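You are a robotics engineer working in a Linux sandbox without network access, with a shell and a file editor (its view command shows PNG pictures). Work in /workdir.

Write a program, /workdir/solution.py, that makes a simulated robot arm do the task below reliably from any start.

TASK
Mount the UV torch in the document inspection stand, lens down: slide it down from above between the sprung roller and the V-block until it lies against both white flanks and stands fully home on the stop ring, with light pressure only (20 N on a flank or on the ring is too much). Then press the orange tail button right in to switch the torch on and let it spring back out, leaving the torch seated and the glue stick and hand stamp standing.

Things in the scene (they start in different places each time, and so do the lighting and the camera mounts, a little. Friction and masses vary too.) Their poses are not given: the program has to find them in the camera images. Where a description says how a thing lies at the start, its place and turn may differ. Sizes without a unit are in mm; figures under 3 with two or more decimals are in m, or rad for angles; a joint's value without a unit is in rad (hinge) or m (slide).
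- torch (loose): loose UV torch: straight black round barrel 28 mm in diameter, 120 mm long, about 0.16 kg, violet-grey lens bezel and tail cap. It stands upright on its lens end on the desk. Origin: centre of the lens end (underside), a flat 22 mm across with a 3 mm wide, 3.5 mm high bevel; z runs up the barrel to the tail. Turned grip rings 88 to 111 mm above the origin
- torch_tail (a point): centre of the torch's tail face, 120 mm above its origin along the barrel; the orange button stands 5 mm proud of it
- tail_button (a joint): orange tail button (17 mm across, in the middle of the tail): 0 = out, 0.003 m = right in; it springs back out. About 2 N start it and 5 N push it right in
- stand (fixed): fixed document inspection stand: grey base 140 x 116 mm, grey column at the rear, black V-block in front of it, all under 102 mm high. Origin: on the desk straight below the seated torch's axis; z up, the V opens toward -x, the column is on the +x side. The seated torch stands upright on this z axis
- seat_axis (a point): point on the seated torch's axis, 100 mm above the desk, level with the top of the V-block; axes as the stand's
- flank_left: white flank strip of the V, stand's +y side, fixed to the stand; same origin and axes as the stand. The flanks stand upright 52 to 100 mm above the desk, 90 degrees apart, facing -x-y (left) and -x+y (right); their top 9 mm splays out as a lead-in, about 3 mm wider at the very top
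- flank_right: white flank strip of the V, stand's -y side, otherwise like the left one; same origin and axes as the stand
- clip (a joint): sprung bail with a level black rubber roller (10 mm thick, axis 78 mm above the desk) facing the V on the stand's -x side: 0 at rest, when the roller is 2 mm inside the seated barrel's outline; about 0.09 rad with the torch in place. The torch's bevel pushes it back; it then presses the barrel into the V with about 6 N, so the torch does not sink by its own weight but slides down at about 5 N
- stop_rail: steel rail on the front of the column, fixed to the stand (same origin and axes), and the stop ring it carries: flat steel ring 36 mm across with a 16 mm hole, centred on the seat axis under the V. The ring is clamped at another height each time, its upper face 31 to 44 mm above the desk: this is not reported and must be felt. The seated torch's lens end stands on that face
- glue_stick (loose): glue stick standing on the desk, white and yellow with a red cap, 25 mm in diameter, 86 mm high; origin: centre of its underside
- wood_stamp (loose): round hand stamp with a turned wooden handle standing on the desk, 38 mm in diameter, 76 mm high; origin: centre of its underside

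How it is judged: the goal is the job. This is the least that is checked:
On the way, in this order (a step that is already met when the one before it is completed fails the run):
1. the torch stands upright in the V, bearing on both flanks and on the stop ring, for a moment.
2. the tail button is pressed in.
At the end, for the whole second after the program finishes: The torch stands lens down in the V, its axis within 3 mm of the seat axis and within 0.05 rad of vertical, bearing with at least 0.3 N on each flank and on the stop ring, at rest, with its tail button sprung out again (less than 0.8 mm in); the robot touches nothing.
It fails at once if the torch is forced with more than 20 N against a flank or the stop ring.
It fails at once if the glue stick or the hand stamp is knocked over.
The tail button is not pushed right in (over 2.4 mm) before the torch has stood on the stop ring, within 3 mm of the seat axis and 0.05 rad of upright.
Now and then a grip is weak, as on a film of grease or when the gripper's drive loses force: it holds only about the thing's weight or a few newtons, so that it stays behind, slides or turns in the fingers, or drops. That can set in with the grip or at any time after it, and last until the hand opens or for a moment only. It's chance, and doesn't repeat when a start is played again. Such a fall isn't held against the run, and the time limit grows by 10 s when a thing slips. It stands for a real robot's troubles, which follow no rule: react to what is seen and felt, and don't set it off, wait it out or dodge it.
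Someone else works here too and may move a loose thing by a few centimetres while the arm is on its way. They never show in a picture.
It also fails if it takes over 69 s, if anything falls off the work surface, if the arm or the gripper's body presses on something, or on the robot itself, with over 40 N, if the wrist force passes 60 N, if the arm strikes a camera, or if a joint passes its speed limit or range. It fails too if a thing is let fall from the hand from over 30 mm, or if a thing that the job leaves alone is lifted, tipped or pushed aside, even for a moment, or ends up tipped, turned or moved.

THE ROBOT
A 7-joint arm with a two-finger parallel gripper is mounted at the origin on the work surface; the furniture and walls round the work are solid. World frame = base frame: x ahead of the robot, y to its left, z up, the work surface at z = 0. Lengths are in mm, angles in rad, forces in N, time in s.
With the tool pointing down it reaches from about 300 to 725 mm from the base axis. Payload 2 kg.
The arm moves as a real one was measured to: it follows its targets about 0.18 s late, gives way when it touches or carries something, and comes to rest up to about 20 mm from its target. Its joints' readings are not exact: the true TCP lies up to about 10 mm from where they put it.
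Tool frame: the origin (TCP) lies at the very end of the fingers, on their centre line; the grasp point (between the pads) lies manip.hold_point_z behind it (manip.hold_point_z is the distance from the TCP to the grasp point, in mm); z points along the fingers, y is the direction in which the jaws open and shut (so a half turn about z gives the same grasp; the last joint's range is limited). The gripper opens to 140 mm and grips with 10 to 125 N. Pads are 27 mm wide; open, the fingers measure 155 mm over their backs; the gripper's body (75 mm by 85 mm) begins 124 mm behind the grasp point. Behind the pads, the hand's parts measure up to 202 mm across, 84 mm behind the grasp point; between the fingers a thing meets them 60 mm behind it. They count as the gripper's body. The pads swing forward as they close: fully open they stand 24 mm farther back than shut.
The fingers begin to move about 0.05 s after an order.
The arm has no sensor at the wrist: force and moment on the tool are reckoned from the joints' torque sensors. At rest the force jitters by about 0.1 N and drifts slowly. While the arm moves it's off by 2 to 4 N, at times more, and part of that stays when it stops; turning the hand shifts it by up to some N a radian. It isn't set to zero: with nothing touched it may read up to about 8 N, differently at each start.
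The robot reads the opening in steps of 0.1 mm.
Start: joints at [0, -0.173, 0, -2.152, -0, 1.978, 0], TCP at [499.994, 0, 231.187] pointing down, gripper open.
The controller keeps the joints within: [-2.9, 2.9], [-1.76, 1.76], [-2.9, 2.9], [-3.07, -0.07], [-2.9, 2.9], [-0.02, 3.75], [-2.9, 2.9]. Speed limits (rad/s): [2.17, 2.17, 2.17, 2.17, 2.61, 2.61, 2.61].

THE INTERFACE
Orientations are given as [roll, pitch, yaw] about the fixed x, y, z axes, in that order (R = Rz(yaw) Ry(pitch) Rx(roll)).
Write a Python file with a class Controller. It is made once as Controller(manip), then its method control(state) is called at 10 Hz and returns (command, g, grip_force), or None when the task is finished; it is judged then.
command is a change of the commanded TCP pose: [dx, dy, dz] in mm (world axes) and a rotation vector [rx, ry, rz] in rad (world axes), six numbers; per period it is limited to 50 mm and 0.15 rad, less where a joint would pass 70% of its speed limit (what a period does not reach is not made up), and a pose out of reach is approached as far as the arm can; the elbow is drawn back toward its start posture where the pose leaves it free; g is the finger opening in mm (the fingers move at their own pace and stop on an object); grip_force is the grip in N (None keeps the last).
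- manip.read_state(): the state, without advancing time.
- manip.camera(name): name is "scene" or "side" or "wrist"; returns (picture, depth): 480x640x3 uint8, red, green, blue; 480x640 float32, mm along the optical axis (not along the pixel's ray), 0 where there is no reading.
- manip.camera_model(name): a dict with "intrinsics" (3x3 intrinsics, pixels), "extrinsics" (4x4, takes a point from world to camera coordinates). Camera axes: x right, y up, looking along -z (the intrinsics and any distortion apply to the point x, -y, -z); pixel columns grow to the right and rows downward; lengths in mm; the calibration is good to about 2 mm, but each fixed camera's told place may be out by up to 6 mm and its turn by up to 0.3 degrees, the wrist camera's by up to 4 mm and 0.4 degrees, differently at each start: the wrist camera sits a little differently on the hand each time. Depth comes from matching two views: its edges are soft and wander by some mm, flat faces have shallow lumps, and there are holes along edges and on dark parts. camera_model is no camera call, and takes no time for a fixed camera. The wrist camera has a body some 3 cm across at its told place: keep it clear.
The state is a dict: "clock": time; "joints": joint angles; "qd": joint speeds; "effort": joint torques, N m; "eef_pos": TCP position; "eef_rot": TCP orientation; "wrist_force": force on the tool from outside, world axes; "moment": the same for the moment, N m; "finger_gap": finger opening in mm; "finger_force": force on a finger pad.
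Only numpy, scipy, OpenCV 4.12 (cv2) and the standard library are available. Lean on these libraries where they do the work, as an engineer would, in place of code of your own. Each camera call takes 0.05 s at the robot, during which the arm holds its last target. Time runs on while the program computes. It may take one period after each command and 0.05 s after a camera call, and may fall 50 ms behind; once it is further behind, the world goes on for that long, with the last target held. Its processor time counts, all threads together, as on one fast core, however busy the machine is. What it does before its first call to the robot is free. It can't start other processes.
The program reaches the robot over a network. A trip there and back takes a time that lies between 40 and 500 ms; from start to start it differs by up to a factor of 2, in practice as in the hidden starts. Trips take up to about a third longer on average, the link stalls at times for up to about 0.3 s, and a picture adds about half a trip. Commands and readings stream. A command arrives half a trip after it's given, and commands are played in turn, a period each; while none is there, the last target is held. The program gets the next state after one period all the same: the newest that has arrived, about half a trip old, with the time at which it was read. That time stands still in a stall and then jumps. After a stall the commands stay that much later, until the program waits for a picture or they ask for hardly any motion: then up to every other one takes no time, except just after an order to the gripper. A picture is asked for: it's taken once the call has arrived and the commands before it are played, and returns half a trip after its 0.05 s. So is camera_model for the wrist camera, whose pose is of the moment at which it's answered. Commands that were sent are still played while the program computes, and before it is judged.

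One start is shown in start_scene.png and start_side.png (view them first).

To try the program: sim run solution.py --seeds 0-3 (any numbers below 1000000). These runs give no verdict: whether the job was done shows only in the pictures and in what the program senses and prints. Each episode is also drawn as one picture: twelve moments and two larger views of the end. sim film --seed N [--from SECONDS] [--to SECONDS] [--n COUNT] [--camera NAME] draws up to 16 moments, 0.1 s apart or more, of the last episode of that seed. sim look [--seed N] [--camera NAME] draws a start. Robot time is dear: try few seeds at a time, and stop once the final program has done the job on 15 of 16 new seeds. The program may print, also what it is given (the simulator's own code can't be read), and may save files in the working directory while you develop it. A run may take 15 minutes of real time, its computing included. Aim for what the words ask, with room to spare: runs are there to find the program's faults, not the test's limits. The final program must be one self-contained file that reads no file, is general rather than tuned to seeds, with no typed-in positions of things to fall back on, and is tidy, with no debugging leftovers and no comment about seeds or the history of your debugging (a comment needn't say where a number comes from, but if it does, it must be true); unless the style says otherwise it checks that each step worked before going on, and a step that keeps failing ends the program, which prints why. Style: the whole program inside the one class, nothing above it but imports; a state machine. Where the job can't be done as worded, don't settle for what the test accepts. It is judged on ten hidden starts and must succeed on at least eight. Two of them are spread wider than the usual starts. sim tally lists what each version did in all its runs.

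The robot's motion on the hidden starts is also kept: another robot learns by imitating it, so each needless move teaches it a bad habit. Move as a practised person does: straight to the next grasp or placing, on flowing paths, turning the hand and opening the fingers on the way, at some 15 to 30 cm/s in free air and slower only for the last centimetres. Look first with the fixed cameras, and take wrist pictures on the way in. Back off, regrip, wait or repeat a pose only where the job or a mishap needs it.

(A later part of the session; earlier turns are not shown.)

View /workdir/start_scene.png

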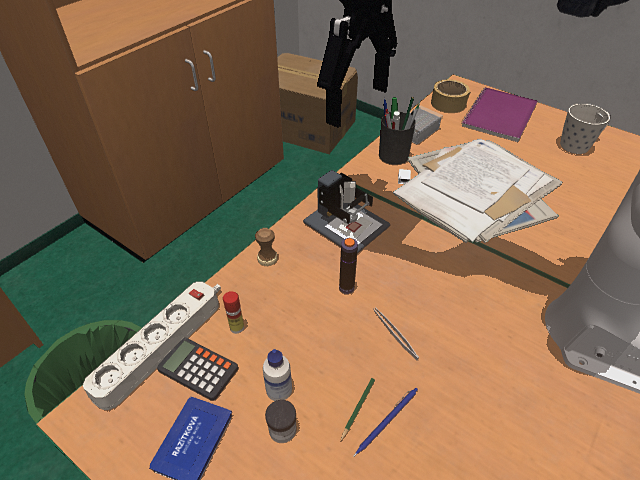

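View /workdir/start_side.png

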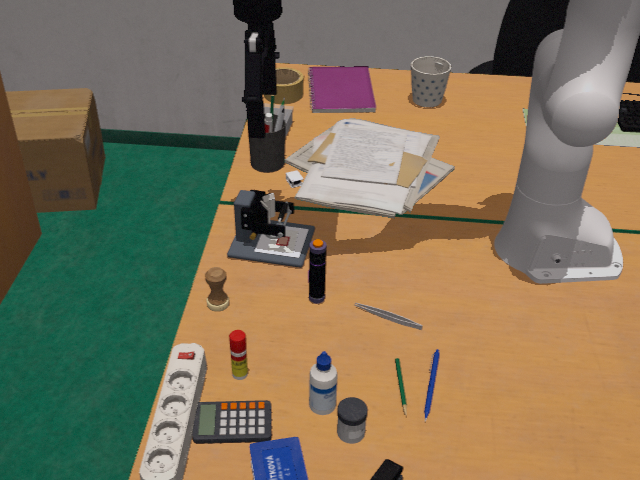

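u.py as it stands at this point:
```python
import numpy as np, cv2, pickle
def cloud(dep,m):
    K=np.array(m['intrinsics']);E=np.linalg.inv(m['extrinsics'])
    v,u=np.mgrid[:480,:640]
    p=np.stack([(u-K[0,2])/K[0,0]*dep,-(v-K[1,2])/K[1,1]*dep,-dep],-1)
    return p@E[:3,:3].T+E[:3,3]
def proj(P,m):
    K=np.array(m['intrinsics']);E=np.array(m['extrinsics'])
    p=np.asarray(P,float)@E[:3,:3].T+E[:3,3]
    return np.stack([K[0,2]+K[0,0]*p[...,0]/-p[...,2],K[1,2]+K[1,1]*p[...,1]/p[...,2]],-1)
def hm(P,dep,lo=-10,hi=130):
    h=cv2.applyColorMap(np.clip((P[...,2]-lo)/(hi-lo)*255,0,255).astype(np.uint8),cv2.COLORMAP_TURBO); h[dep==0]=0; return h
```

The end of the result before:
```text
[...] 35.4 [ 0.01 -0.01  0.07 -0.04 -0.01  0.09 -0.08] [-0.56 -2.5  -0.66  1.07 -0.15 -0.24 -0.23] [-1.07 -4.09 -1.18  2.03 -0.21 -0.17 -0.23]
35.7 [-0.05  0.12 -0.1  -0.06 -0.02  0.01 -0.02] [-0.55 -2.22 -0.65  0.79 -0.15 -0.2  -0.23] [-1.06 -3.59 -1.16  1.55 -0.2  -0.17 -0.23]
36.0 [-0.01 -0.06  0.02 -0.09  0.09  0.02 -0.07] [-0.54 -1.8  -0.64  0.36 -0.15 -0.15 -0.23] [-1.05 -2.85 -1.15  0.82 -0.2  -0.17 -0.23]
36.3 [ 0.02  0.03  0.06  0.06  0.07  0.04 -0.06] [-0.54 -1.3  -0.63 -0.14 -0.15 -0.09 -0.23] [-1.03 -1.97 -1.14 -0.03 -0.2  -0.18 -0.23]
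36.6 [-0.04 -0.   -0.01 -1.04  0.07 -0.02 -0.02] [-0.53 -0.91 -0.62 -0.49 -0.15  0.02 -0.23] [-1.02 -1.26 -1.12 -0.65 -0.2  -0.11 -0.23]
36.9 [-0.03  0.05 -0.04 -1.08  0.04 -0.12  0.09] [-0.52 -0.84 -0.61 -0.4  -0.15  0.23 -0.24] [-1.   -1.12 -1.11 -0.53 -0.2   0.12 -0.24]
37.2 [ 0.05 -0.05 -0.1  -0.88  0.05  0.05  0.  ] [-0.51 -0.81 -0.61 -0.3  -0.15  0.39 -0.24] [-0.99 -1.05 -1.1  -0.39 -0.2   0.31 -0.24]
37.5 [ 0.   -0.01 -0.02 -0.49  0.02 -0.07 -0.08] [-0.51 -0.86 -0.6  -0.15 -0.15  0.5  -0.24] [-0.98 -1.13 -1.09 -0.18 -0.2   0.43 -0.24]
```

```bash
cd /workdir; cat >> u.py <<'E'
from scipy.spatial.transform import Rotation as Ro
def level(im,dep,m,st):
    P=cloud(dep,m); t=st['eef_pos']
    k=(dep>0)&(abs(P[...,2])<15)&(im[...,0].astype(int)-im[...,2]>40)
    Q=P[k]
    for _ in range(4):
        A=np.c_[Q[:,:2]-t[:2],np.ones(len(Q))];s=np.linalg.lstsq(A,Q[:,2],rcond=None)[0];r=Q[:,2]-A@s;Q=Q[abs(r)<2.5*r.std()]
    R=Ro.from_rotvec([-s[1],s[0],0]).as_matrix()
    T=np.eye(4);T[:3,:3]=R;T[:3,3]=t-R@t;T[2,3]-=np.median((Q@R.T+T[:3,3])[:,2])
    return dict(intrinsics=m['intrinsics'],extrinsics=m['extrinsics']@np.linalg.inv(T))
def ortho(im,m,pose,z,S=6,h=80):
    a,b=np.mgrid[-h:h:1/S,-h:h:1/S];c,s=np.cos(pose[2]),np.sin(pose[2])
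    uv=proj(np.stack([pose[0]+c*a-s*b,pose[1]+s*a+c*b,a*0+z],-1),m).astype(np.float32)
    o=cv2.remap(im,uv[...,0],uv[...,1],cv2.INTER_CUBIC)
    for g in range(-h,h,10):
        for g2 in range(-h,h,10): cv2.circle(o,((g+h)*S,(g2+h)*S),2 if g*g2 else 3,(0,0,255) if g*g2==0 else (0,255,0),-1)
    return o
E
python3 -c "
from u import *
log,pics=pickle.load(open('data/ex1.pkl','rb'))
im,dep,m,st=pics[2]; m=level(im,dep,m,st); P=cloud(dep,m)
print(P[284,366],P[300,368],P[215,368],P[400,370],P[360,370],P[268,370],P[185,368])
pose=[*P[284,366][:2],-.19]
g=(255*(im[...,::-1]/255.)**.6).astype(np.uint8)
cv2.imwrite('m.png',np.vstack([np.hstack([ortho(g,m,pose,100),ortho(g,m,pose,78)]),np.hstack([ortho(g,m,pose,10),ortho(hm(P,dep,0,110),m,pose,98)])]))
"
```

View /workdir/m.png

```text
[512.52662099  92.5439781   13.68798026] [515.70333147  91.12400141  41.16210697] [466.01917215 101.6774282   13.63009435] [552.27412887  81.19029193 100.56557351] [532.79042395  84.95431674  94.42248469] [485.88031041  93.79804941  82.15568236] [446.42532035 105.05972458  12.18395947]
```

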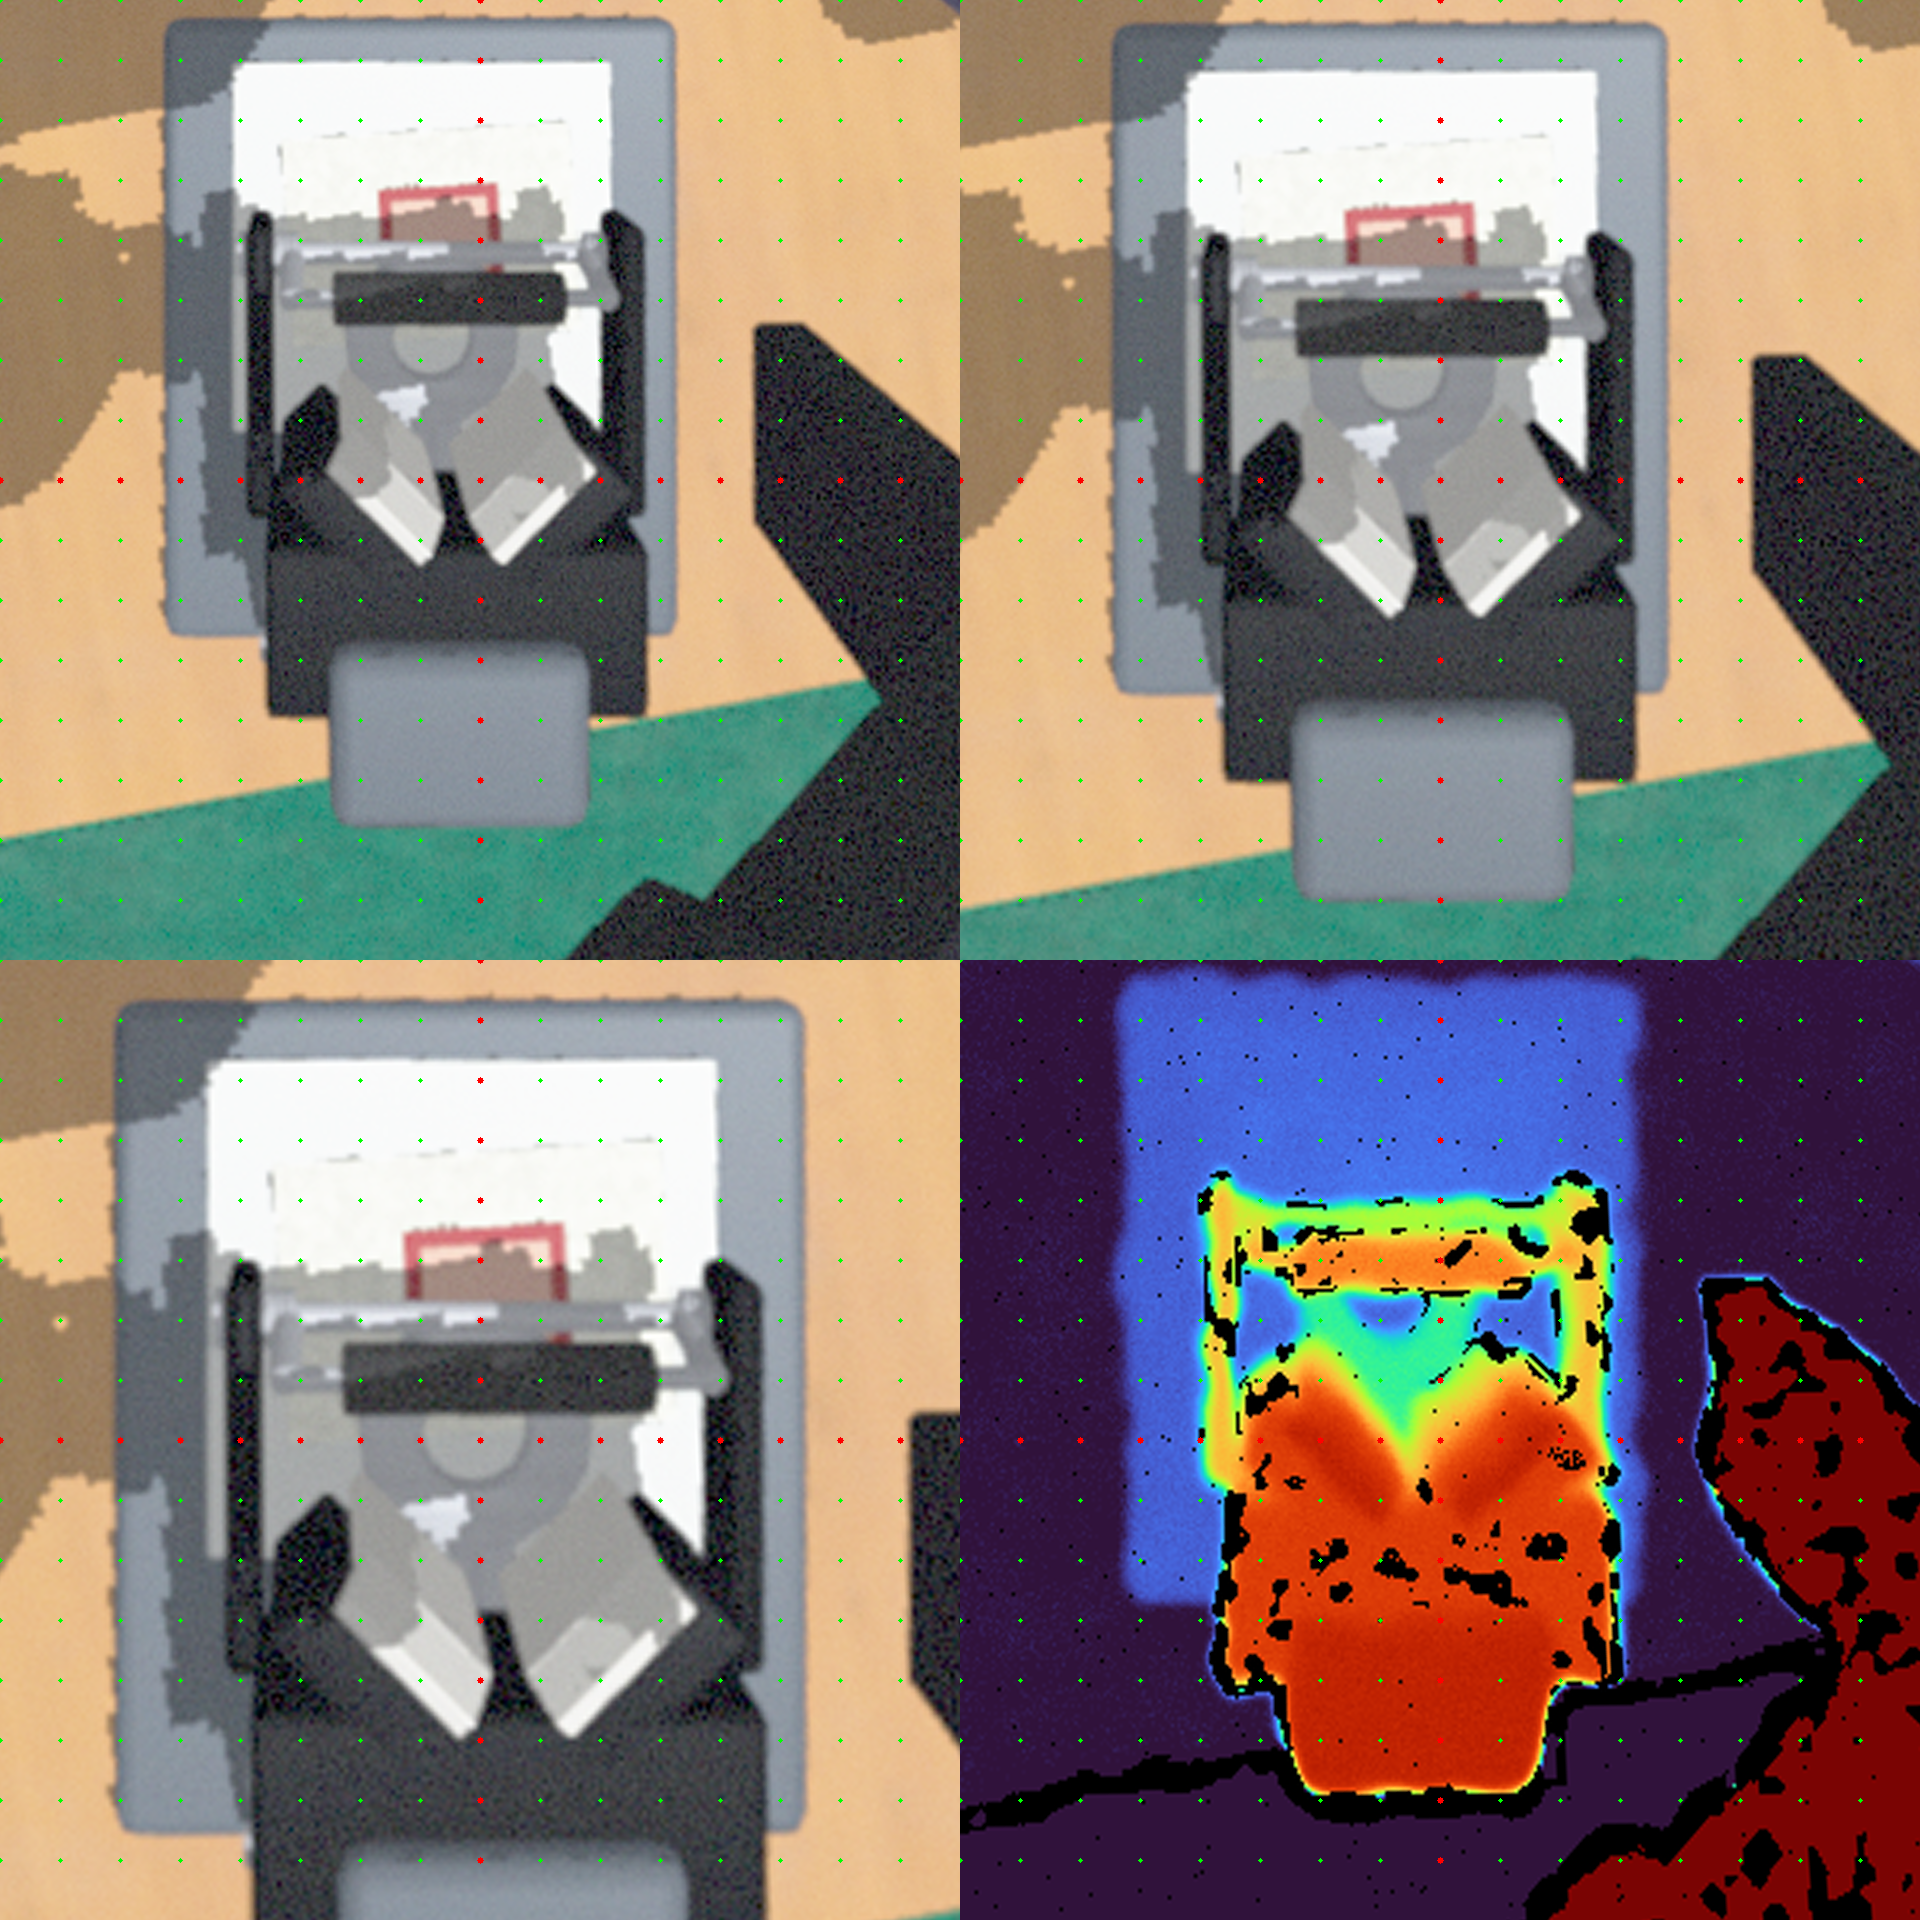

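```bash
cd /workdir; python3 -c "
from u import *
np.set_printoptions(precision=2,suppress=True,linewidth=190)
t=[]
for i in range(4):
    d=pickle.load(open(f'data/s{i}.pkl','rb'))
    im,dep,m=d['wrist'];st=d['st']
    R=Ro.from_euler('xyz',st['eef_rot']).as_matrix()
    o=cv2.resize((255*(im[...,::-1]/255.)**.5).astype(np.uint8),None,fx=4,fy=4,interpolation=cv2.INTER_NEAREST)
    for y in(-70,70):
      for x,z in((-13.5,-24),(13.5,-24),(13.5,-60)):
        u=proj(st['eef_pos']+R@[x,y,z],m); cv2.circle(o,tuple(((u+.5)*4).astype(int)),3,(0,0,255),-1)
    t.append(np.hstack([o[1040:1500,250:600],o[1040:1500,1750:2100]]))
    for c in ('scene','side'):
        im,dep,m=d[c];P=cloud(dep,m);h=cv2.cvtColor(im,cv2.COLOR_RGB2HSV)
        k=cv2.inRange(h,(7,185,110),(26,255,255));n,l,s,ce=cv2.connectedComponentsWithStats(k)
        for j in range(1,n):
            if s[j,4]>12 and np.median(P[l==j][:,2])>60: print(i,c,s[j],np.median(P[l==j],0),np.median(h[l==j],0))
cv2.imwrite('m.png',np.vstack([np.hstack(t[:2]),np.hstack(t[2:])]))
"
```

View /workdir/m.png

```text
0 scene [285 255  10   7  28] [445.58 228.5  113.49] [ 12.  189.  250.5]
0 side [277 258  10   8  64] [434.47 242.63 114.77] [ 17. 255. 221.]
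1 scene [304 297  11  10  72] [389.72 322.19 117.83] [ 12.5 190.  249. ]
1 side [302 290  11   9  76] [385.17 314.25 113.74] [ 17. 255. 226.]
2 scene [230 258  10   8  61] [ 62.64 658.54 677.89] [ 12. 193. 243.]
2 side [237 273  10   9  72] [523.98 292.46 109.77] [ 17. 255. 229.]
3 scene [300 180   8   5  33] [ 72.19 670.21 682.15] [ 12. 193. 249.]
3 side [233 176   9   7  51] [ 272.28 1183.26  945.23] [ 16. 255. 223.]
```

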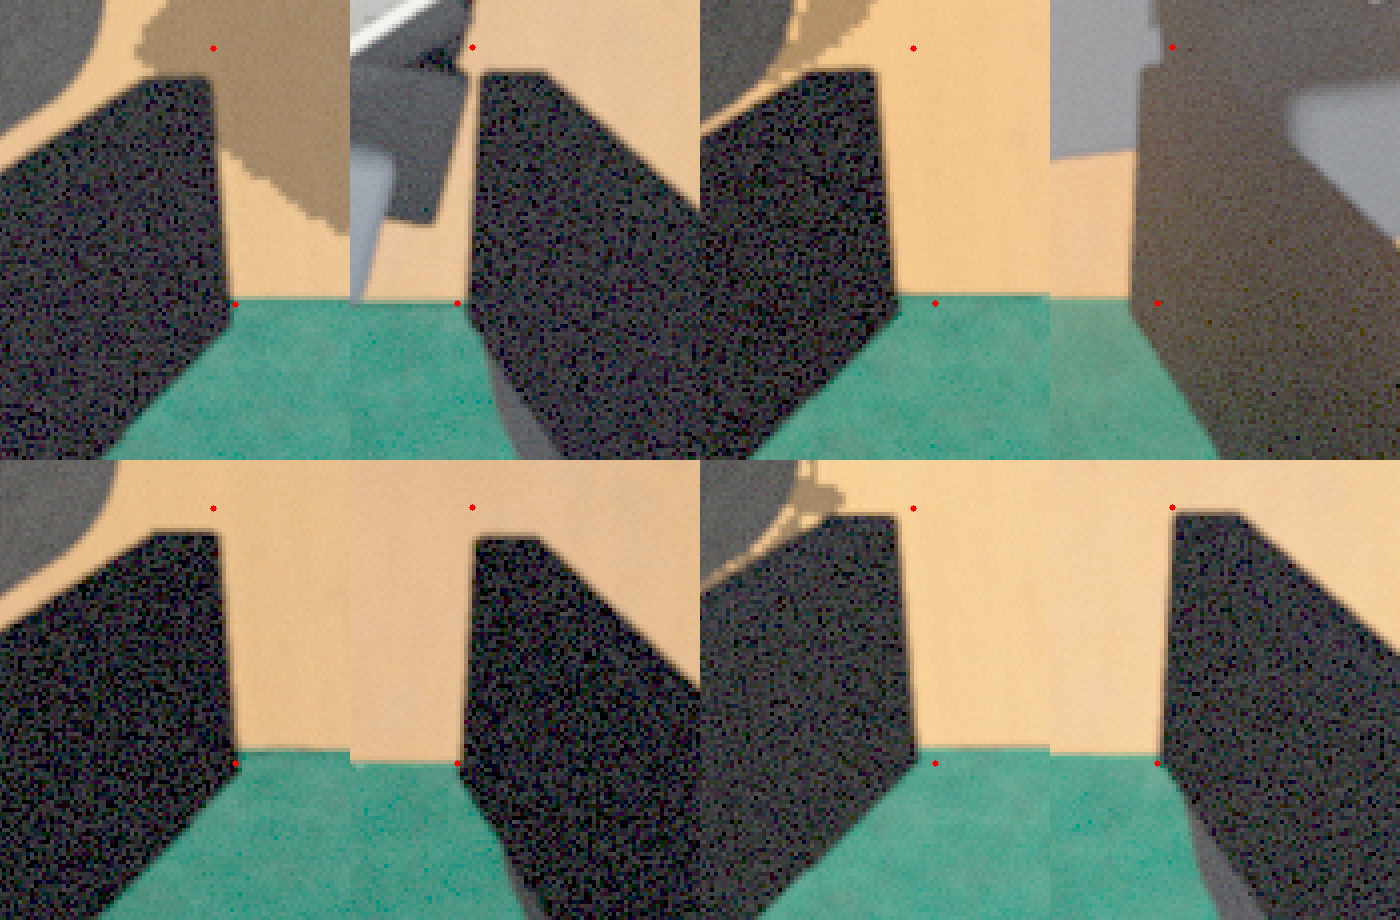

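```bash
cd /workdir; cat > solution.py <<'E'
from collections import deque
from types import SimpleNamespace

import cv2
import numpy as np
from scipy.optimize import least_squares
from scipy.spatial.transform import Rotation


class Controller:
    """Seats the UV torch in the inspection stand and presses its tail button."""

    # Arm: modified DH rows (a, d, sine of the twist), and its give and friction.
    DH = ((0, 333, 0), (0, 0, -1), (0, 316, 1), (82.5, 0, 1), (-82.5, 384, -1), (0, 0, 1), (88, 0, 1))
    FLANGE, TOOL = 107.0, 350.87
    HOME = np.array([0, -0.173, 0, -2.152, 0, 1.978, 0])
    JOINT_STIFFNESS = np.diag([40.0, 30, 50, 25, 35, 25, 10])
    FLANGE_STIFFNESS = np.diag([400.0, 400, 400, 15, 15, 15])
    FRICTION = np.array([1.0, 1.1, 1.0, 1.05, 0.7, 0.7, 0.35])
    SAG = np.array([0, -1.7, 0, 0.8, 0, 0.08, 0])
    PERIOD = 0.1
    UP = np.array([0.0, 0.0, 1.0])

    # Torch.
    RADIUS, LENGTH, BUTTON_TOP, WEIGHT = 14.0, 120.0, 125.0, 1.6
    GRIP_HEIGHT = 83.0
    GRIP_FORCE = 50.0
    OPENING = 70.0

    # Stand, in its own frame: boxes (x, y and z range) that approximate its shape.
    STAND_TOP, ROLLER_TOP, RING_LOW, RING_HIGH = 102.0, 83.0, 31.0, 44.0
    STAND_BOXES = (((-65, 75), (-58, 58), (0, 12.5)), ((20, 49), (-32, 32), (52, 95)),
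                   ((35, 66), (-22, 22), (0, 101)), ((-22, -12), (-21, 21), (73, 83)),
                   ((-35, 20), (31, 35), (58, 78)), ((-35, 20), (-35, -31), (58, 78)),
                   ((5, 20), (14, 28), (52, 99)), ((5, 20), (-28, -14), (52, 99)),
                   ((-16, 35), (-16, 16), (34, 38)))
    GRID_CORNER, GRID_STEP, GRID_SHAPE = np.array([-110.0, -100.0, -10.0]), 2.0, (116, 101, 66)
    # Its edges in a picture: ends, height, direction in which the channel rises, channel.
    STAND_EDGES = (((-65, -52), (-65, 52), None, (-1, 0), "warmth"),
                   ((-59, 58), (30, 58), None, (0, 1), "warmth"),
                   ((-59, -58), (30, -58), None, (0, -1), "warmth"),
                   ((-55, -38), (-55, 38), 12.5, (1, 0), "grey"),
                   ((-22, -19), (-22, 19), 78, (-1, 0), "grey"),
                   ((7.5, 21.5), (21.5, 7.5), 100, (-1, -1), "grey"),
                   ((7.5, -21.5), (21.5, -7.5), 100, (-1, 1), "grey"))

    def __init__(self, manip):
        self.manip = manip
        self.stand_distance = self._stand_distance_grid()
        self.state = None
        self.tilt = Rotation.identity()
        self.desk_height = 0.0
        self.mount = None
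        position, matrix, _ = self._kinematics(self.HOME, self.TOOL)
        self.sent_pos, self.sent_rot = position, Rotation.from_matrix(matrix)
        self.goal_pos, self.goal_rot = self.sent_pos.copy(), self.sent_rot
        self.recent_goals = deque(maxlen=6)
        self.slip_side = np.zeros(7)
        self.trim = np.zeros(3)
        self.load = np.zeros(3)
        self.touching = False
        self.opening = 140.0
        self.stand = None
        self.button = None
        self.held = None
        self.attempts = {}
        self.machine = self._run()

    def control(self, state):
        self._sense(state)
        if not next(self.machine, False):
            return None
        return self._servo(), self.opening, self.GRIP_FORCE

    # ------------------------------------------------------------------ states

    def _run(self):
        name = "survey"
        while name not in ("done", "failed"):
            self.attempts[name] = self.attempts.get(name, 0) + 1
            if self.attempts[name] > 5:
                name = self._fail(f"the step '{name}' keeps failing")
            else:
                self._say(name)
                name = yield from getattr(self, "_" + name)()

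    def _say(self, text):
        print(f"{self.state['clock']:5.1f} s  {text}")

    def _fail(self, reason):
        self._say("giving up: " + reason)
        return "failed"

    def _survey(self):
        scene, side = self._fixed_view("scene"), self._fixed_view("side")
        wrist = self._calibrate_wrist()
        self.goal_pos, self.goal_rot = self.pos.copy(), self.rot
        self.stand = self._find_stand(scene)
        if self.stand is None:
            self.stand = self._find_stand(side)
        self.button = self._find_upright_torch((scene, side))
        if self.stand is None or self.button is None:
            yield True
            return "survey"
        stand, misfit = self._fit_stand_shape(wrist, self.stand, 16, 0.12)
        if misfit < 2.0:
            self.stand = stand
            self._refine_stand(wrist)
        return "reach"

    def _reach(self):
        self.opening = self.OPENING
        down = self._pointing_down(0.0)
        above = self.button + 25 * self.UP
        yield from self._move([np.r_[above[:2], max(above[2] + 30, min(self.goal_pos[2], above[2] + 50))], above], down, final=40)
        button = self._find_button(self._wrist_view(), self.button, 70)
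        if button is None:
            return "survey"
        self.button = button
        grasp = self.button - (self.BUTTON_TOP - self.GRIP_HEIGHT) * self.UP
        yield from self._move([np.r_[grasp[:2], above[2] - 10], grasp], down, speed=150, initial=40)
        yield from self._settle(2.5)
        return "grasp"

    def _grasp(self):
        button = self._find_button(self._wrist_view(), self.button, 70)
        self.button = button
        self.opening = 0.0
        for _ in range(15):
            yield True
            if self.state["finger_gap"] < 31 and self.state["finger_force"] > 10:
                break
        self.held = self.rot.inv().apply(self.button - self.BUTTON_TOP * self.UP - self.pos)
        return "carry"

    def _carry(self):
        self.load = self.WEIGHT * self.UP
        offset = self.goal_rot.apply(self.held)
        height = self.STAND_TOP + 35 - offset[2]
        over = np.r_[self.stand[:2] - offset[:2], height]
        yield from self._move([np.r_[self.goal_pos[:2], height], over, over - 20 * self.UP], radius=45)
        yield from self._settle(3.0)
        view = self._wrist_view()
        self._refine_stand(view)
        return "insert"

    def _insert(self):
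        offset = self.goal_rot.apply(self.held)
        free = self.force[2]
        into_v = np.array([np.cos(self.stand[2]), np.sin(self.stand[2])])
        xy = self.stand[:2] + 1.0 * into_v - offset[:2]
        yield from self._move([np.r_[xy, 105 - offset[2]], np.r_[xy, 88 - offset[2]]], speed=60, final=40)
        self.touching = True
        yield from self._move([np.r_[xy, 48 - offset[2]]], speed=40, initial=40, final=25)
        self._wrist_view()
        for _ in range(50):
            push = self.force[2] - free
            if push > 11:
                break
            self.goal_pos[2] -= self.PERIOD * np.clip(3.0 * (12 - push), 3, 25)
            yield True
        self.touching = False
        self.load = np.zeros(3)
        yield from self._move([self.pos - 1 * self.UP], speed=80)
        yield from self._settle(3.0)
        self.opening = 46.0
        for _ in range(3):
            yield True
        return "press"

    def _press(self):
        top = self.pos + (self.BUTTON_TOP - self.GRIP_HEIGHT) * self.UP
        yield from self._move([top + 10 * self.UP], speed=150)
        self._wrist_view()
        self.opening = 0.0
        for _ in range(3):
            yield True
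        free = self.force[2]
        self.touching = True
        for _ in range(50):
            push = self.force[2] - free
            if push > 8.5:
                break
            self.goal_pos[2] -= self.PERIOD * np.clip(3.0 * (10 - push), 3, 25)
            yield True
        self.touching = False
        yield from self._move([top + 45 * self.UP], speed=150)
        yield from self._settle(3.0)
        self._wrist_view()
        return "done"

    # ------------------------------------------------------------------ motion

    def _sense(self, state):
        self.state = state
        self.pos = state["eef_pos"] - self.desk_height * self.UP
        self.rot = self.tilt * Rotation.from_euler("xyz", state["eef_rot"])
        self.force = np.asarray(state["wrist_force"])

    @staticmethod
    def _pointing_down(yaw):
        return Rotation.from_euler("xyz", [np.pi, 0, yaw])

    def _kinematics(self, joints, length):
        """Position, orientation and Jacobian of the point `length` along the last joint's axis."""
        frame, axes, origins = np.eye(4), [], []
        for (a, d, twist), angle in zip(self.DH, joints):
            flat, c, s = 1 - abs(twist), np.cos(angle), np.sin(angle)
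            frame = frame @ np.array([[c, -s, 0, a], [s * flat, c * flat, -twist, -twist * d],
                                      [s * twist, c * twist, flat, flat * d], [0, 0, 0, 1]])
            axes.append(frame[:3, 2])
            origins.append(frame[:3, 3])
        point = origins[-1] + length * axes[-1]
        return point, frame[:3, :3], np.vstack([np.cross(axes, point - origins).T, np.transpose(axes)])

    def _servo(self):
        """The command that brings the soft, sticky arm to the goal pose."""
        joints = self.state["joints"]
        jacobian = self._kinematics(joints, self.TOOL)[2]
        flange = self._kinematics(joints, self.FLANGE)[2]
        flange[:3] /= 1000
        give = jacobian @ np.linalg.inv(self.JOINT_STIFFNESS + flange.T @ self.FLANGE_STIFFNESS @ flange)

        error = np.r_[self.goal_pos - self.pos, (self.goal_rot * self.rot.inv()).as_rotvec()]
        wanted = np.linalg.pinv(jacobian) @ error
        self.slip_side += 0.6 * (np.clip(wanted / 0.004, -1, 1) - self.slip_side)
        torque = self.SAG + self.FRICTION * self.slip_side + jacobian[:3].T @ self.load / 1000
        lead = give @ torque

        self.recent_goals.append(self.goal_pos.copy())
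        steady = np.ptp(self.recent_goals, axis=0) < 2.0
        if self.touching:
            steady[:] = False
        else:
            self.trim = np.where(steady, np.clip(self.trim + 0.15 * error[:3], -8, 8), 0.9 * self.trim)

        position = self.goal_pos + self.desk_height * self.UP + lead[:3] + self.trim
        rotation = Rotation.from_rotvec(lead[3:]) * self.tilt.inv() * self.goal_rot
        command = np.r_[position - self.sent_pos, (rotation * self.sent_rot.inv()).as_rotvec()]
        self.sent_pos, self.sent_rot = position, rotation
        return command

    @staticmethod
    def _rounded_path(points, radius):
        """A polyline with its corners rounded, sampled about every millimetre, and its arc length."""
        points = np.array(points, float)
        points = points[np.r_[True, np.linalg.norm(np.diff(points, axis=0), axis=1) > 1e-3]]
        path = [points[:1]]
        t = np.linspace(0, 1, 25)[:, None]
        for i in range(1, len(points) - 1):
            ends = []
            for j in (i - 1, i + 1):
                leg = points[j] - points[i]
                share = 1.0 if j in (0, len(points) - 1) else 0.5
                ends.append(points[i] + leg * min(share, radius / np.linalg.norm(leg)))
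            path.append((1 - t) ** 2 * ends[0] + 2 * t * (1 - t) * points[i] + t ** 2 * ends[1])
        path = np.vstack(path + [points[-1:]])
        along = np.r_[0, np.cumsum(np.linalg.norm(np.diff(path, axis=0), axis=1))]
        even = np.linspace(0, along[-1], max(int(along[-1]), 8))
        return np.column_stack([np.interp(even, along, axis) for axis in path.T]), even

    def _move(self, points, rotation=None, speed=250.0, initial=0.0, final=0.0, radius=60.0, until=None):
        """Lead the goal through `points`, turning on the way. True if `until` cut it short."""
        path, along = self._rounded_path([self.goal_pos] + list(points), radius)
        step, acceleration = max(along[1], 1e-3), 600.0
        bend = np.linalg.norm(np.gradient(np.gradient(path, axis=0), axis=0), axis=1) / step ** 2
        limit = np.minimum(speed, np.sqrt(acceleration / np.maximum(bend, 1e-6)))
        limit[0], limit[-1] = initial, final
        limit = np.sqrt(np.min(limit ** 2 + 2 * acceleration * np.abs(along[:, None] - along), axis=1))
        times = np.r_[0, np.cumsum(2 * step / np.maximum(limit[1:] + limit[:-1], 1.0))]
        start = self.goal_rot
        turn = np.zeros(3) if rotation is None else (rotation * start.inv()).as_rotvec()
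        ticks = max(1, round(max(times[-1], np.linalg.norm(turn) / 0.7) / self.PERIOD))
        for share in np.arange(1, ticks + 1) / ticks:
            self.goal_pos = np.array([np.interp(share * times[-1], times, axis) for axis in path.T])
            self.goal_rot = Rotation.from_rotvec(turn * share ** 2 * (3 - 2 * share)) * start
            yield True
            if until is not None and until():
                return True
        return False

    def _settle(self, tolerance, ticks=8):
        for _ in range(ticks):
            if np.linalg.norm(self.goal_pos - self.pos) < tolerance:
                return
            yield True

    # ------------------------------------------------------------------ pictures

    @staticmethod
    def _make_view(image, depth, intrinsics, axes, origin):
        """A picture with its camera's pose; `points` holds every second pixel's place."""
        view = SimpleNamespace(image=image, depth=depth, axes=axes, origin=origin,
                               focal=intrinsics[0][0], centre=np.array(intrinsics)[:2, 2])
        rows, columns = np.nonzero(depth[::2, ::2])
        pixels = 2 * np.column_stack([columns, rows])
        view.colours = image[pixels[:, 1], pixels[:, 0]].astype(int)
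        view.points = origin + Controller._rays(view, pixels) * depth[pixels[:, 1], pixels[:, 0], None]
        return view

    @staticmethod
    def _rays(view, pixels):
        flat = (np.asarray(pixels) - view.centre) / view.focal
        return flat[..., :1] * view.axes[:, 0] - flat[..., 1:] * view.axes[:, 1] - view.axes[:, 2]

    @staticmethod
    def _project(view, points):
        """Pixels and depths of world points."""
        local = (points - view.origin) @ view.axes
        return view.centre + view.focal * local[..., :2] * [-1, 1] / local[..., 2:], -local[..., 2]

    @staticmethod
    def _sample(channel, pixels):
        return cv2.remap(channel, pixels.astype(np.float32), None, cv2.INTER_LINEAR)

    @staticmethod
    def _level(view, pivot):
        """Turn and lift the view so that the desk is z = 0. Returns the turn and the desk's old height."""
        desk = view.points[(np.abs(view.points[:, 2]) < 20) & (view.colours[:, 0] > 1.4 * view.colours[:, 2])][::3]
        if len(desk) < 800:
            return Rotation.identity(), 0.0
        terms = np.c_[desk[:, :2] - pivot[:2], np.ones(len(desk))]
        keep = np.ones(len(desk), bool)
        for _ in range(4):
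            plane = np.linalg.lstsq(terms[keep], desk[keep, 2], rcond=None)[0]
            off = np.abs(desk[:, 2] - terms @ plane)
            keep = off < 3.5 * np.median(off)
        turn = Rotation.from_rotvec([-plane[1], plane[0], 0])
        matrix, shift = turn.as_matrix(), pivot - [0, 0, plane[2]]
        view.axes = matrix @ view.axes
        view.origin = matrix @ (view.origin - pivot) + shift
        view.points = (view.points - pivot) @ matrix.T + shift
        return turn, plane[2]

    def _fixed_view(self, name):
        model = self.manip.camera_model(name)
        pose = np.linalg.inv(model["extrinsics"])
        view = self._make_view(*self.manip.camera(name), model["intrinsics"], pose[:3, :3], pose[:3, 3])
        self._level(view, self.pos * [1, 1, 0])
        return view

    def _calibrate_wrist(self):
        """With the hand at rest and wide open: place the camera by the fingertips, and the hand by the desk."""
        if self.mount is not None:
            return self._wrist_view()
        image, depth = self.manip.camera("wrist")
        model = self.manip.camera_model("wrist")
        self._sense(self.manip.read_state())
        pose, hand = np.linalg.inv(model["extrinsics"]), self.rot.as_matrix()
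        view = self._make_view(image, depth, model["intrinsics"], hand.T @ pose[:3, :3],
                               hand.T @ (pose[:3, 3] - self.pos))
        spots = [(x, 70.0 * side, -24.0) for side in (-1, 1) for x in np.linspace(-8, 8, 8)]
        normals = [(0, -side, 0) for side in (-1, 1) for _ in range(8)]
        spots += [(-12.7, y * side, -24.0) for side in (-1, 1) for y in np.linspace(71.5, 74.5, 4)]
        normals += [(-1, 0, 0)] * 8
        spots, normals = np.array(spots), np.array(normals, float)
        grey = self._channels(image)["grey"]
        for reach in (6.0, 3.0, 2.0):
            shifts, strengths = self._edge_shifts(view, grey, spots, normals, reach)
            sight = spots - view.origin
            terms = normals - np.outer(np.sum(normals * sight, axis=1) / sight[:, 2], self.UP)
            view.origin = view.origin - self._robust_solution(terms, shifts, strengths > 0.12, 0.02)
        self.mount = SimpleNamespace(intrinsics=model["intrinsics"], axes=view.axes, origin=view.origin)
        view, self.desk_height = self._hand_view(image, depth, self.pos, self.rot)
        self._sense(self.state)
        return view

    def _hand_view(self, image, depth, position, rotation):
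        view = self._make_view(image, depth, self.mount.intrinsics, rotation.as_matrix() @ self.mount.axes,
                               position + rotation.apply(self.mount.origin))
        turn, height = self._level(view, position)
        self.tilt = turn * self.tilt
        view.hand_pos, view.hand_rot = position - height * self.UP, turn * rotation
        return view, height

    def _wrist_view(self):
        """A wrist picture, taken between the last state and the one that follows it."""
        position, rotation = self.pos, self.rot
        image, depth = self.manip.camera("wrist")
        self._sense(self.manip.read_state())
        share = 0.75
        rotation = Rotation.from_rotvec(share * (self.rot * rotation.inv()).as_rotvec()) * rotation
        view, _ = self._hand_view(image, depth, position + share * (self.pos - position), rotation)
        self._sense(self.state)
        return view

    @staticmethod
    def _channels(image):
        red, green, blue = cv2.split(image.astype(np.float32))
        return {"grey": (red + green + blue) / 3, "warmth": 255 * red / (red + blue + 10) - 100}

    def _edge_shifts(self, view, channel, spots, normals, reach):
        """How far along each normal the channel rises most steeply, and its contrast there."""
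        steps = np.arange(-reach - 1, reach + 1.01, 0.25)
        pixels, _ = self._project(view, spots[:, None] + steps[:, None] * normals[:, None])
        profile = cv2.GaussianBlur(self._sample(channel, pixels), (9, 1), 1.5)
        rise = profile[:, 8:] - profile[:, :-8]
        best, rows = np.argmax(rise, axis=1), np.arange(len(spots))
        contrast = rise[rows, best] / (np.abs(profile[rows, best + 8]) + 20)
        usable = np.all((pixels > 1) & (pixels < [638, 478]), axis=(1, 2)) & (best > 0) & (best < rise.shape[1] - 1)
        return steps[best + 4], np.where(usable, contrast, 0)

    @staticmethod
    def _robust_solution(terms, values, valid, damping):
        def residuals(x):
            return np.r_[terms[valid] @ x - values[valid], damping * x]
        return least_squares(residuals, np.zeros(terms.shape[1]), loss="cauchy", f_scale=0.6).x

    # ------------------------------------------------------------------ the stand

    def _stand_distance_grid(self):
        """Distance to the surface of the stand and the desk round it, capped at 6 mm."""
        cells = self.GRID_CORNER + self.GRID_STEP * np.moveaxis(np.indices(self.GRID_SHAPE), 0, -1)
        distance = cells[..., 2]
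        for box in np.array(self.STAND_BOXES, float):
            out = np.abs(cells - box.mean(axis=1)) - np.ptp(box, axis=1) / 2
            distance = np.minimum(distance, np.linalg.norm(np.maximum(out, 0), axis=-1) + np.minimum(out.max(axis=-1), 0))
        return np.minimum(np.abs(distance), 6).astype(np.float32)

    def _best_stand_pose(self, points, poses):
        """Of the poses (x, y, yaw), the one that explains the points best, and its mean misfit."""
        c, s = np.cos(poses[:, 2:]), np.sin(poses[:, 2:])
        dx, dy = points[:, 0] - poses[:, :1], points[:, 1] - poses[:, 1:2]
        cells = tuple(np.clip(np.rint((value - corner) / self.GRID_STEP).astype(int), 0, size - 1)
                      for value, corner, size in zip((c * dx + s * dy, c * dy - s * dx, points[:, 2]),
                                                     self.GRID_CORNER, self.GRID_SHAPE))
        misfit = self.stand_distance[cells].mean(axis=1)
        return poses[np.argmin(misfit)], misfit.min()

    @staticmethod
    def _points_near(view, centre, radius, count):
        points = view.points[(np.linalg.norm(view.points[:, :2] - centre, axis=1) < radius)
                             & (view.points[:, 2] > -10) & (view.points[:, 2] < 108)]
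        return points[np.random.default_rng(0).permutation(len(points))[:count]]

    def _fit_stand_shape(self, view, pose, reach, turn):
        points = self._points_near(view, pose[:2], 95, 600)
        if np.sum(points[:, 2] > 60) < 60:
            return pose, np.inf
        steps = (np.indices((7, 7, 5)).reshape(3, -1).T - [3, 3, 2]) / [3, 3, 2] * [reach, reach, turn]
        for scale in (1, 0.4, 0.15):
            pose, misfit = self._best_stand_pose(points, pose + scale * steps)
        return pose, misfit

    def _find_stand(self, view):
        """Try the stand's shape on every broad patch at the height of its top."""
        top = view.points[(np.abs(view.points[:, 2] - 97) < 11) & (np.abs(np.hypot(*view.points[:, :2].T) - 520) < 260)]
        cells = ((top[:, :2] + 800) // 8).astype(int)
        grid = np.zeros((200, 200), np.uint8)
        grid[cells[:, 1], cells[:, 0]] = 1
        _, _, stats, centres = cv2.connectedComponentsWithStats(grid)
        yaws = np.arange(-np.pi, np.pi, 0.13)
        fits = []
        for centre in 8 * centres[1:][stats[1:, cv2.CC_STAT_AREA] > 20] - 796:
            poses = np.vstack([np.c_[centre[0] - back * np.cos(yaws), centre[1] - back * np.sin(yaws), yaws]
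                               for back in (26, 34, 42)])
            pose, _ = self._best_stand_pose(self._points_near(view, centre, 110, 600), poses)
            fits.append(self._fit_stand_shape(view, pose, 12, 0.2))
        pose, misfit = min(fits, key=lambda fit: fit[1], default=(None, np.inf))
        return pose if misfit < 3.0 else None

    def _refine_stand(self, view):
        """Fit the stand's edges in a wrist picture. False if too few of them show."""
        channels = self._channels(view.image)
        hand = (view.depth > 0) & (view.depth < view.origin[2] - self.STAND_TOP - 12)
        hidden = cv2.dilate(hand.astype(np.uint8), np.ones((15, 15), np.uint8))
        pose = self.stand.copy()
        for reach in (5.0, 2.0):
            axes = Rotation.from_euler("z", pose[2]).as_matrix()
            origin = np.r_[pose[:2], 0]
            terms, shifts, valid = [], [], []
            for first, last, height, normal, channel in self.STAND_EDGES:
                normal = axes[:, :2] @ normal / np.linalg.norm(normal)
                arms = np.linspace(first, last, 14) @ axes[:, :2].T
                if height is None:
                    height = 1.0 if normal @ (view.origin - origin - arms[0]) > 0 else 9.0
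                spots, normals = origin + arms + height * self.UP, np.tile(normal, (len(arms), 1))
                shift, contrast = self._edge_shifts(view, channels[channel], spots, normals, reach)
                clear = self._sample(hidden, self._project(view, spots[None])[0])[0] == 0
                terms.append(np.c_[normals[:, :2], np.cross(arms, normal)[:, 2] / 50])
                shifts.append(shift)
                valid.append(clear & (contrast > 0.15))
            terms, shifts, valid = np.vstack(terms), np.concatenate(shifts), np.concatenate(valid)
            change = self._robust_solution(terms, shifts, valid, 0.1)
            pose += change / [1, 1, 50]
        agreeing = terms[valid & (np.abs(terms @ change - shifts) < 1.0)]
        self.dbg = (np.where(valid, shifts - terms @ change, np.nan).reshape(-1, 14), len(agreeing), np.linalg.eigvalsh(agreeing.T @ agreeing)[0])
        if np.linalg.eigvalsh(agreeing.T @ agreeing)[0] < 4:
            return False
        self.stand = pose
        return True

    # ------------------------------------------------------------------ the torch

    @staticmethod
    def _orange_patches(view):
        """Pixel centres, diameters and pixel indices of compact orange patches."""
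        hsv = cv2.cvtColor(view.image, cv2.COLOR_RGB2HSV)
        for saturation in (170, 200, 140):
            mask = cv2.inRange(hsv, (7, saturation, 90), (28, 255, 255))
            count, labels, stats, centres = cv2.connectedComponentsWithStats(mask, connectivity=4)
            for label in np.flatnonzero(stats[:, cv2.CC_STAT_AREA] >= 12):
                x, y, width, height, area = stats[label]
                if label and area > 0.4 * width * height and max(width, height) < 90:
                    rows, columns = np.nonzero(labels[y:y + height, x:x + width] == label)
                    yield centres[label], max(width, height), (rows + y, columns + x)

    def _find_upright_torch(self, views):
        """The top of the button, from the fixed cameras: an orange patch on a dark, tall barrel."""
        found = []
        for view in views:
            brightness = view.image.max(axis=2)
            for pixel, size, _ in self._orange_patches(view):
                ray = self._rays(view, pixel)
                depth = (self.BUTTON_TOP - 2 - view.origin[2]) / ray[2]
                top = view.origin + depth * ray
                if not (9 < size * depth / view.focal < 25 and 250 < np.hypot(*top[:2]) < 780):
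                    continue
                barrel = top - np.outer(np.linspace(35, 100, 12), self.UP)
                dark = np.mean(self._sample(brightness, self._project(view, barrel[None])[0]) < 90)
                near = view.points[np.linalg.norm(view.points[:, :2] - top[:2], axis=1) < 28]
                if dark > 0.5 and np.sum(np.abs(near[:, 2] - 85) < 45) > 8:
                    found.append(np.r_[top[:2], self.BUTTON_TOP, dark])
        if not found:
            return None
        found = np.array(found)
        close = np.linalg.norm(found[:, None, :2] - found[:, :2], axis=2) < 25
        return found[close[np.argmax(close @ found[:, 3])], :3].mean(axis=0)

    def _find_button(self, view, near, reach):
        """The top of the button in a wrist picture, if it lies within `reach` of `near`."""
        for pixel, size, indices in self._orange_patches(view):
            depths = view.depth[indices]
            if np.count_nonzero(depths) < 20:
                continue
            depth = np.median(depths[depths > 0])
            middle = view.origin + (depth + 2.0) * self._rays(view, pixel)
            if 14 < size * depth / view.focal < 22 and middle[2] > 100 and np.linalg.norm(middle - near) < reach:
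                return middle + 2.0 * self.UP
        return None
E
cat > off.py <<'E'
import time,sys
from u import *
from solution import Controller
np.set_printoptions(precision=2,suppress=True,linewidth=190)
class M:
    def __init__(s,d): s.d=d
    def camera(s,n): return s.d[n][:2]
    def camera_model(s,n): return s.d[n][2]
    def read_state(s): return s.d['st']
def start(f):
    d=pickle.load(open(f,'rb'));c=Controller(M(d));c._sense(d['st']);t=time.process_time()
    a,b=c._fixed_view('scene'),c._fixed_view('side');w=c._calibrate_wrist()
    s1,s2=c._find_stand(a),c._find_stand(b)
    print(f,'mount',c.mount.origin,'tilt',c.tilt.as_rotvec()*100,'%.1f'%c.desk_height,'torch',c._find_upright_torch((a,)),c._find_upright_torch((b,)),c._find_button(w,np.zeros(3),1e4))
    c.stand,mf=c._fit_stand_shape(w,s1,16,.12);s3=c.stand.copy();ok=c._refine_stand(w)
    print('   ',s1,'%.2f'%c._fit_stand_shape(a,s1,2,.01)[1],s2,s3,'%.2f'%mf,c.stand,ok,np.nanmedian(c.dbg[0],1),c.dbg[1:],'%.2fs'%(time.process_time()-t))
    return c
if __name__=='__main__':
  for i in (3,2,1,0): c=start(f'data/s{i}.pkl')
  log,pics=pickle.load(open('data/ex1.pkl','rb'));s0=c.stand.copy()
  for im,dep,m,st in pics:
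    c._sense(st);t=time.process_time();v,h=c._hand_view(im,dep,c.pos,c.rot);c.stand=s0.copy();ok=c._refine_stand(v)
    print(st['eef_pos'],c.stand,ok,np.nanmedian(c.dbg[0],1),c.dbg[1],c._find_button(v,np.zeros(3),1e4),'%.3f'%(time.process_time()-t))
E
OMP_NUM_THREADS=1 python3 -W ignore off.py
```

```text
data/s3.pkl mount [ -66.98  -14.35 -221.32] tilt [1.61 1.86 0.  ] 4.8 torch [563.78  86.32 125.  ] [561.85  85.97 125.  ] [572.48  76.62 123.77]
    [439.36 -10.28   0.08] 2.62 None [443.9  -13.48   0.02] 1.74 [442.82 -15.25   0.05] True [-0.37 -0.27   nan -0.39  0.1  -0.23  0.13] (78, np.float64(13.291620871287993)) 0.21s
data/s2.pkl mount [ -69.85  -13.38 -223.86] tilt [1.06 1.67 0.  ] 2.9 torch [510.89 299.62 125.  ] [523.01 296.4  125.  ] None
    [439.34   2.11  -0.26] 2.39 [454.9   -2.51  -0.27] [450.81  -6.95  -0.3 ] 1.45 [451.46  -8.96  -0.3 ] True [-0.05 -0.44 -0.41 -0.48  0.23 -0.27 -0.25] (96, np.float64(16.808340010309966)) 0.24s
data/s1.pkl mount [ -68.85  -17.05 -222.48] tilt [1.44 1.84 0.  ] 0.8 torch [390.86 321.98 125.  ] [387.64 312.21 125.  ] None
    [486.74 161.54   0.18] 2.31 None [494.21 157.     0.14] 1.53 [492.58 158.29   0.13] True [ 0.03 -1.04 -0.19 -0.27  0.03 -0.19 -1.04] (72, np.float64(13.769087091541106)) 0.24s
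data/s0.pkl mount [ -69.26  -13.36 -221.8 ] tilt [1.84 1.78 0.  ] 2.8 torch [435.03 233.92 125.  ] [436.24 245.14 125.  ] None
    [489.07  91.95  -0.19] 2.41 [484.97 102.88  -0.19] [502.14  89.81  -0.2 ] 1.35 [502.3   89.26  -0.19] True [-0.22 -0.72 -0.52 -0.28  0.15 -0.25 -0.21] (96, np.float64(17.634482067246175)) 0.23s
[499.82   0.   229.36] [502.36  89.27  -0.19] True [-0.23 -0.77 -0.48 -0.39  0.13 -0.23 -0.25] 94 None 0.021
[484.77  56.16 225.52] [502.18  89.78  -0.19] True [-0.25 -0.5  -0.37 -0.25  1.12 -0.25 -0.25] 91 [450.31 232.34 124.35] 0.016
[476.49  57.08 136.55] [502.54  90.69  -0.19] True [-0.24 -0.48 -0.27 -0.5   0.01 -0.26 -0.23] 98 None 0.024
[483.07  63.88 219.61] [501.68  91.44  -0.19] True [-0.28  1.48 -0.23 -0.46  0.21 -0.01 -0.54] 85 [451.07 230.85 124.7 ] 0.017
[484.57  55.66 219.73] [501.36  89.41  -0.19] True [-0.2  -0.49 -0.5  -0.54  0.16 -0.22 -0.23] 98 None 0.022
[480.02 171.78 224.12] [501.75  91.85  -0.19] True [-0.25 -0.55 -0.48 -0.48  0.24 -0.22 -0.05] 96 [449.64 234.21 124.66] 0.017
[404.33 106.14 226.89] [502.23  90.11  -0.19] True [-0.85 -0.48 -0.39 -0.5   0.28 -0.24 -0.23] 95 None 0.024
[602.1   99.92 223.22] [501.92  91.15  -0.19] True [-0.21 -0.48 -0.41 -0.72  0.03 -0.18 -0.25] 92 None 0.023
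[499.35  62.41 196.23] [502.09  89.85  -0.19] True [-0.26 -0.21 -0.55 -0.24  0.25 -0.55 -0.22] 85 [450.3  232.5  124.44] 0.017
[498.55  62.58 198.7 ] [502.12  90.42  -0.19] True [-0.26 -0.49 -0.24 -0.26  0.54 -0.38 -0.43] 88 [450.27 232.77 124.45] 0.017
```

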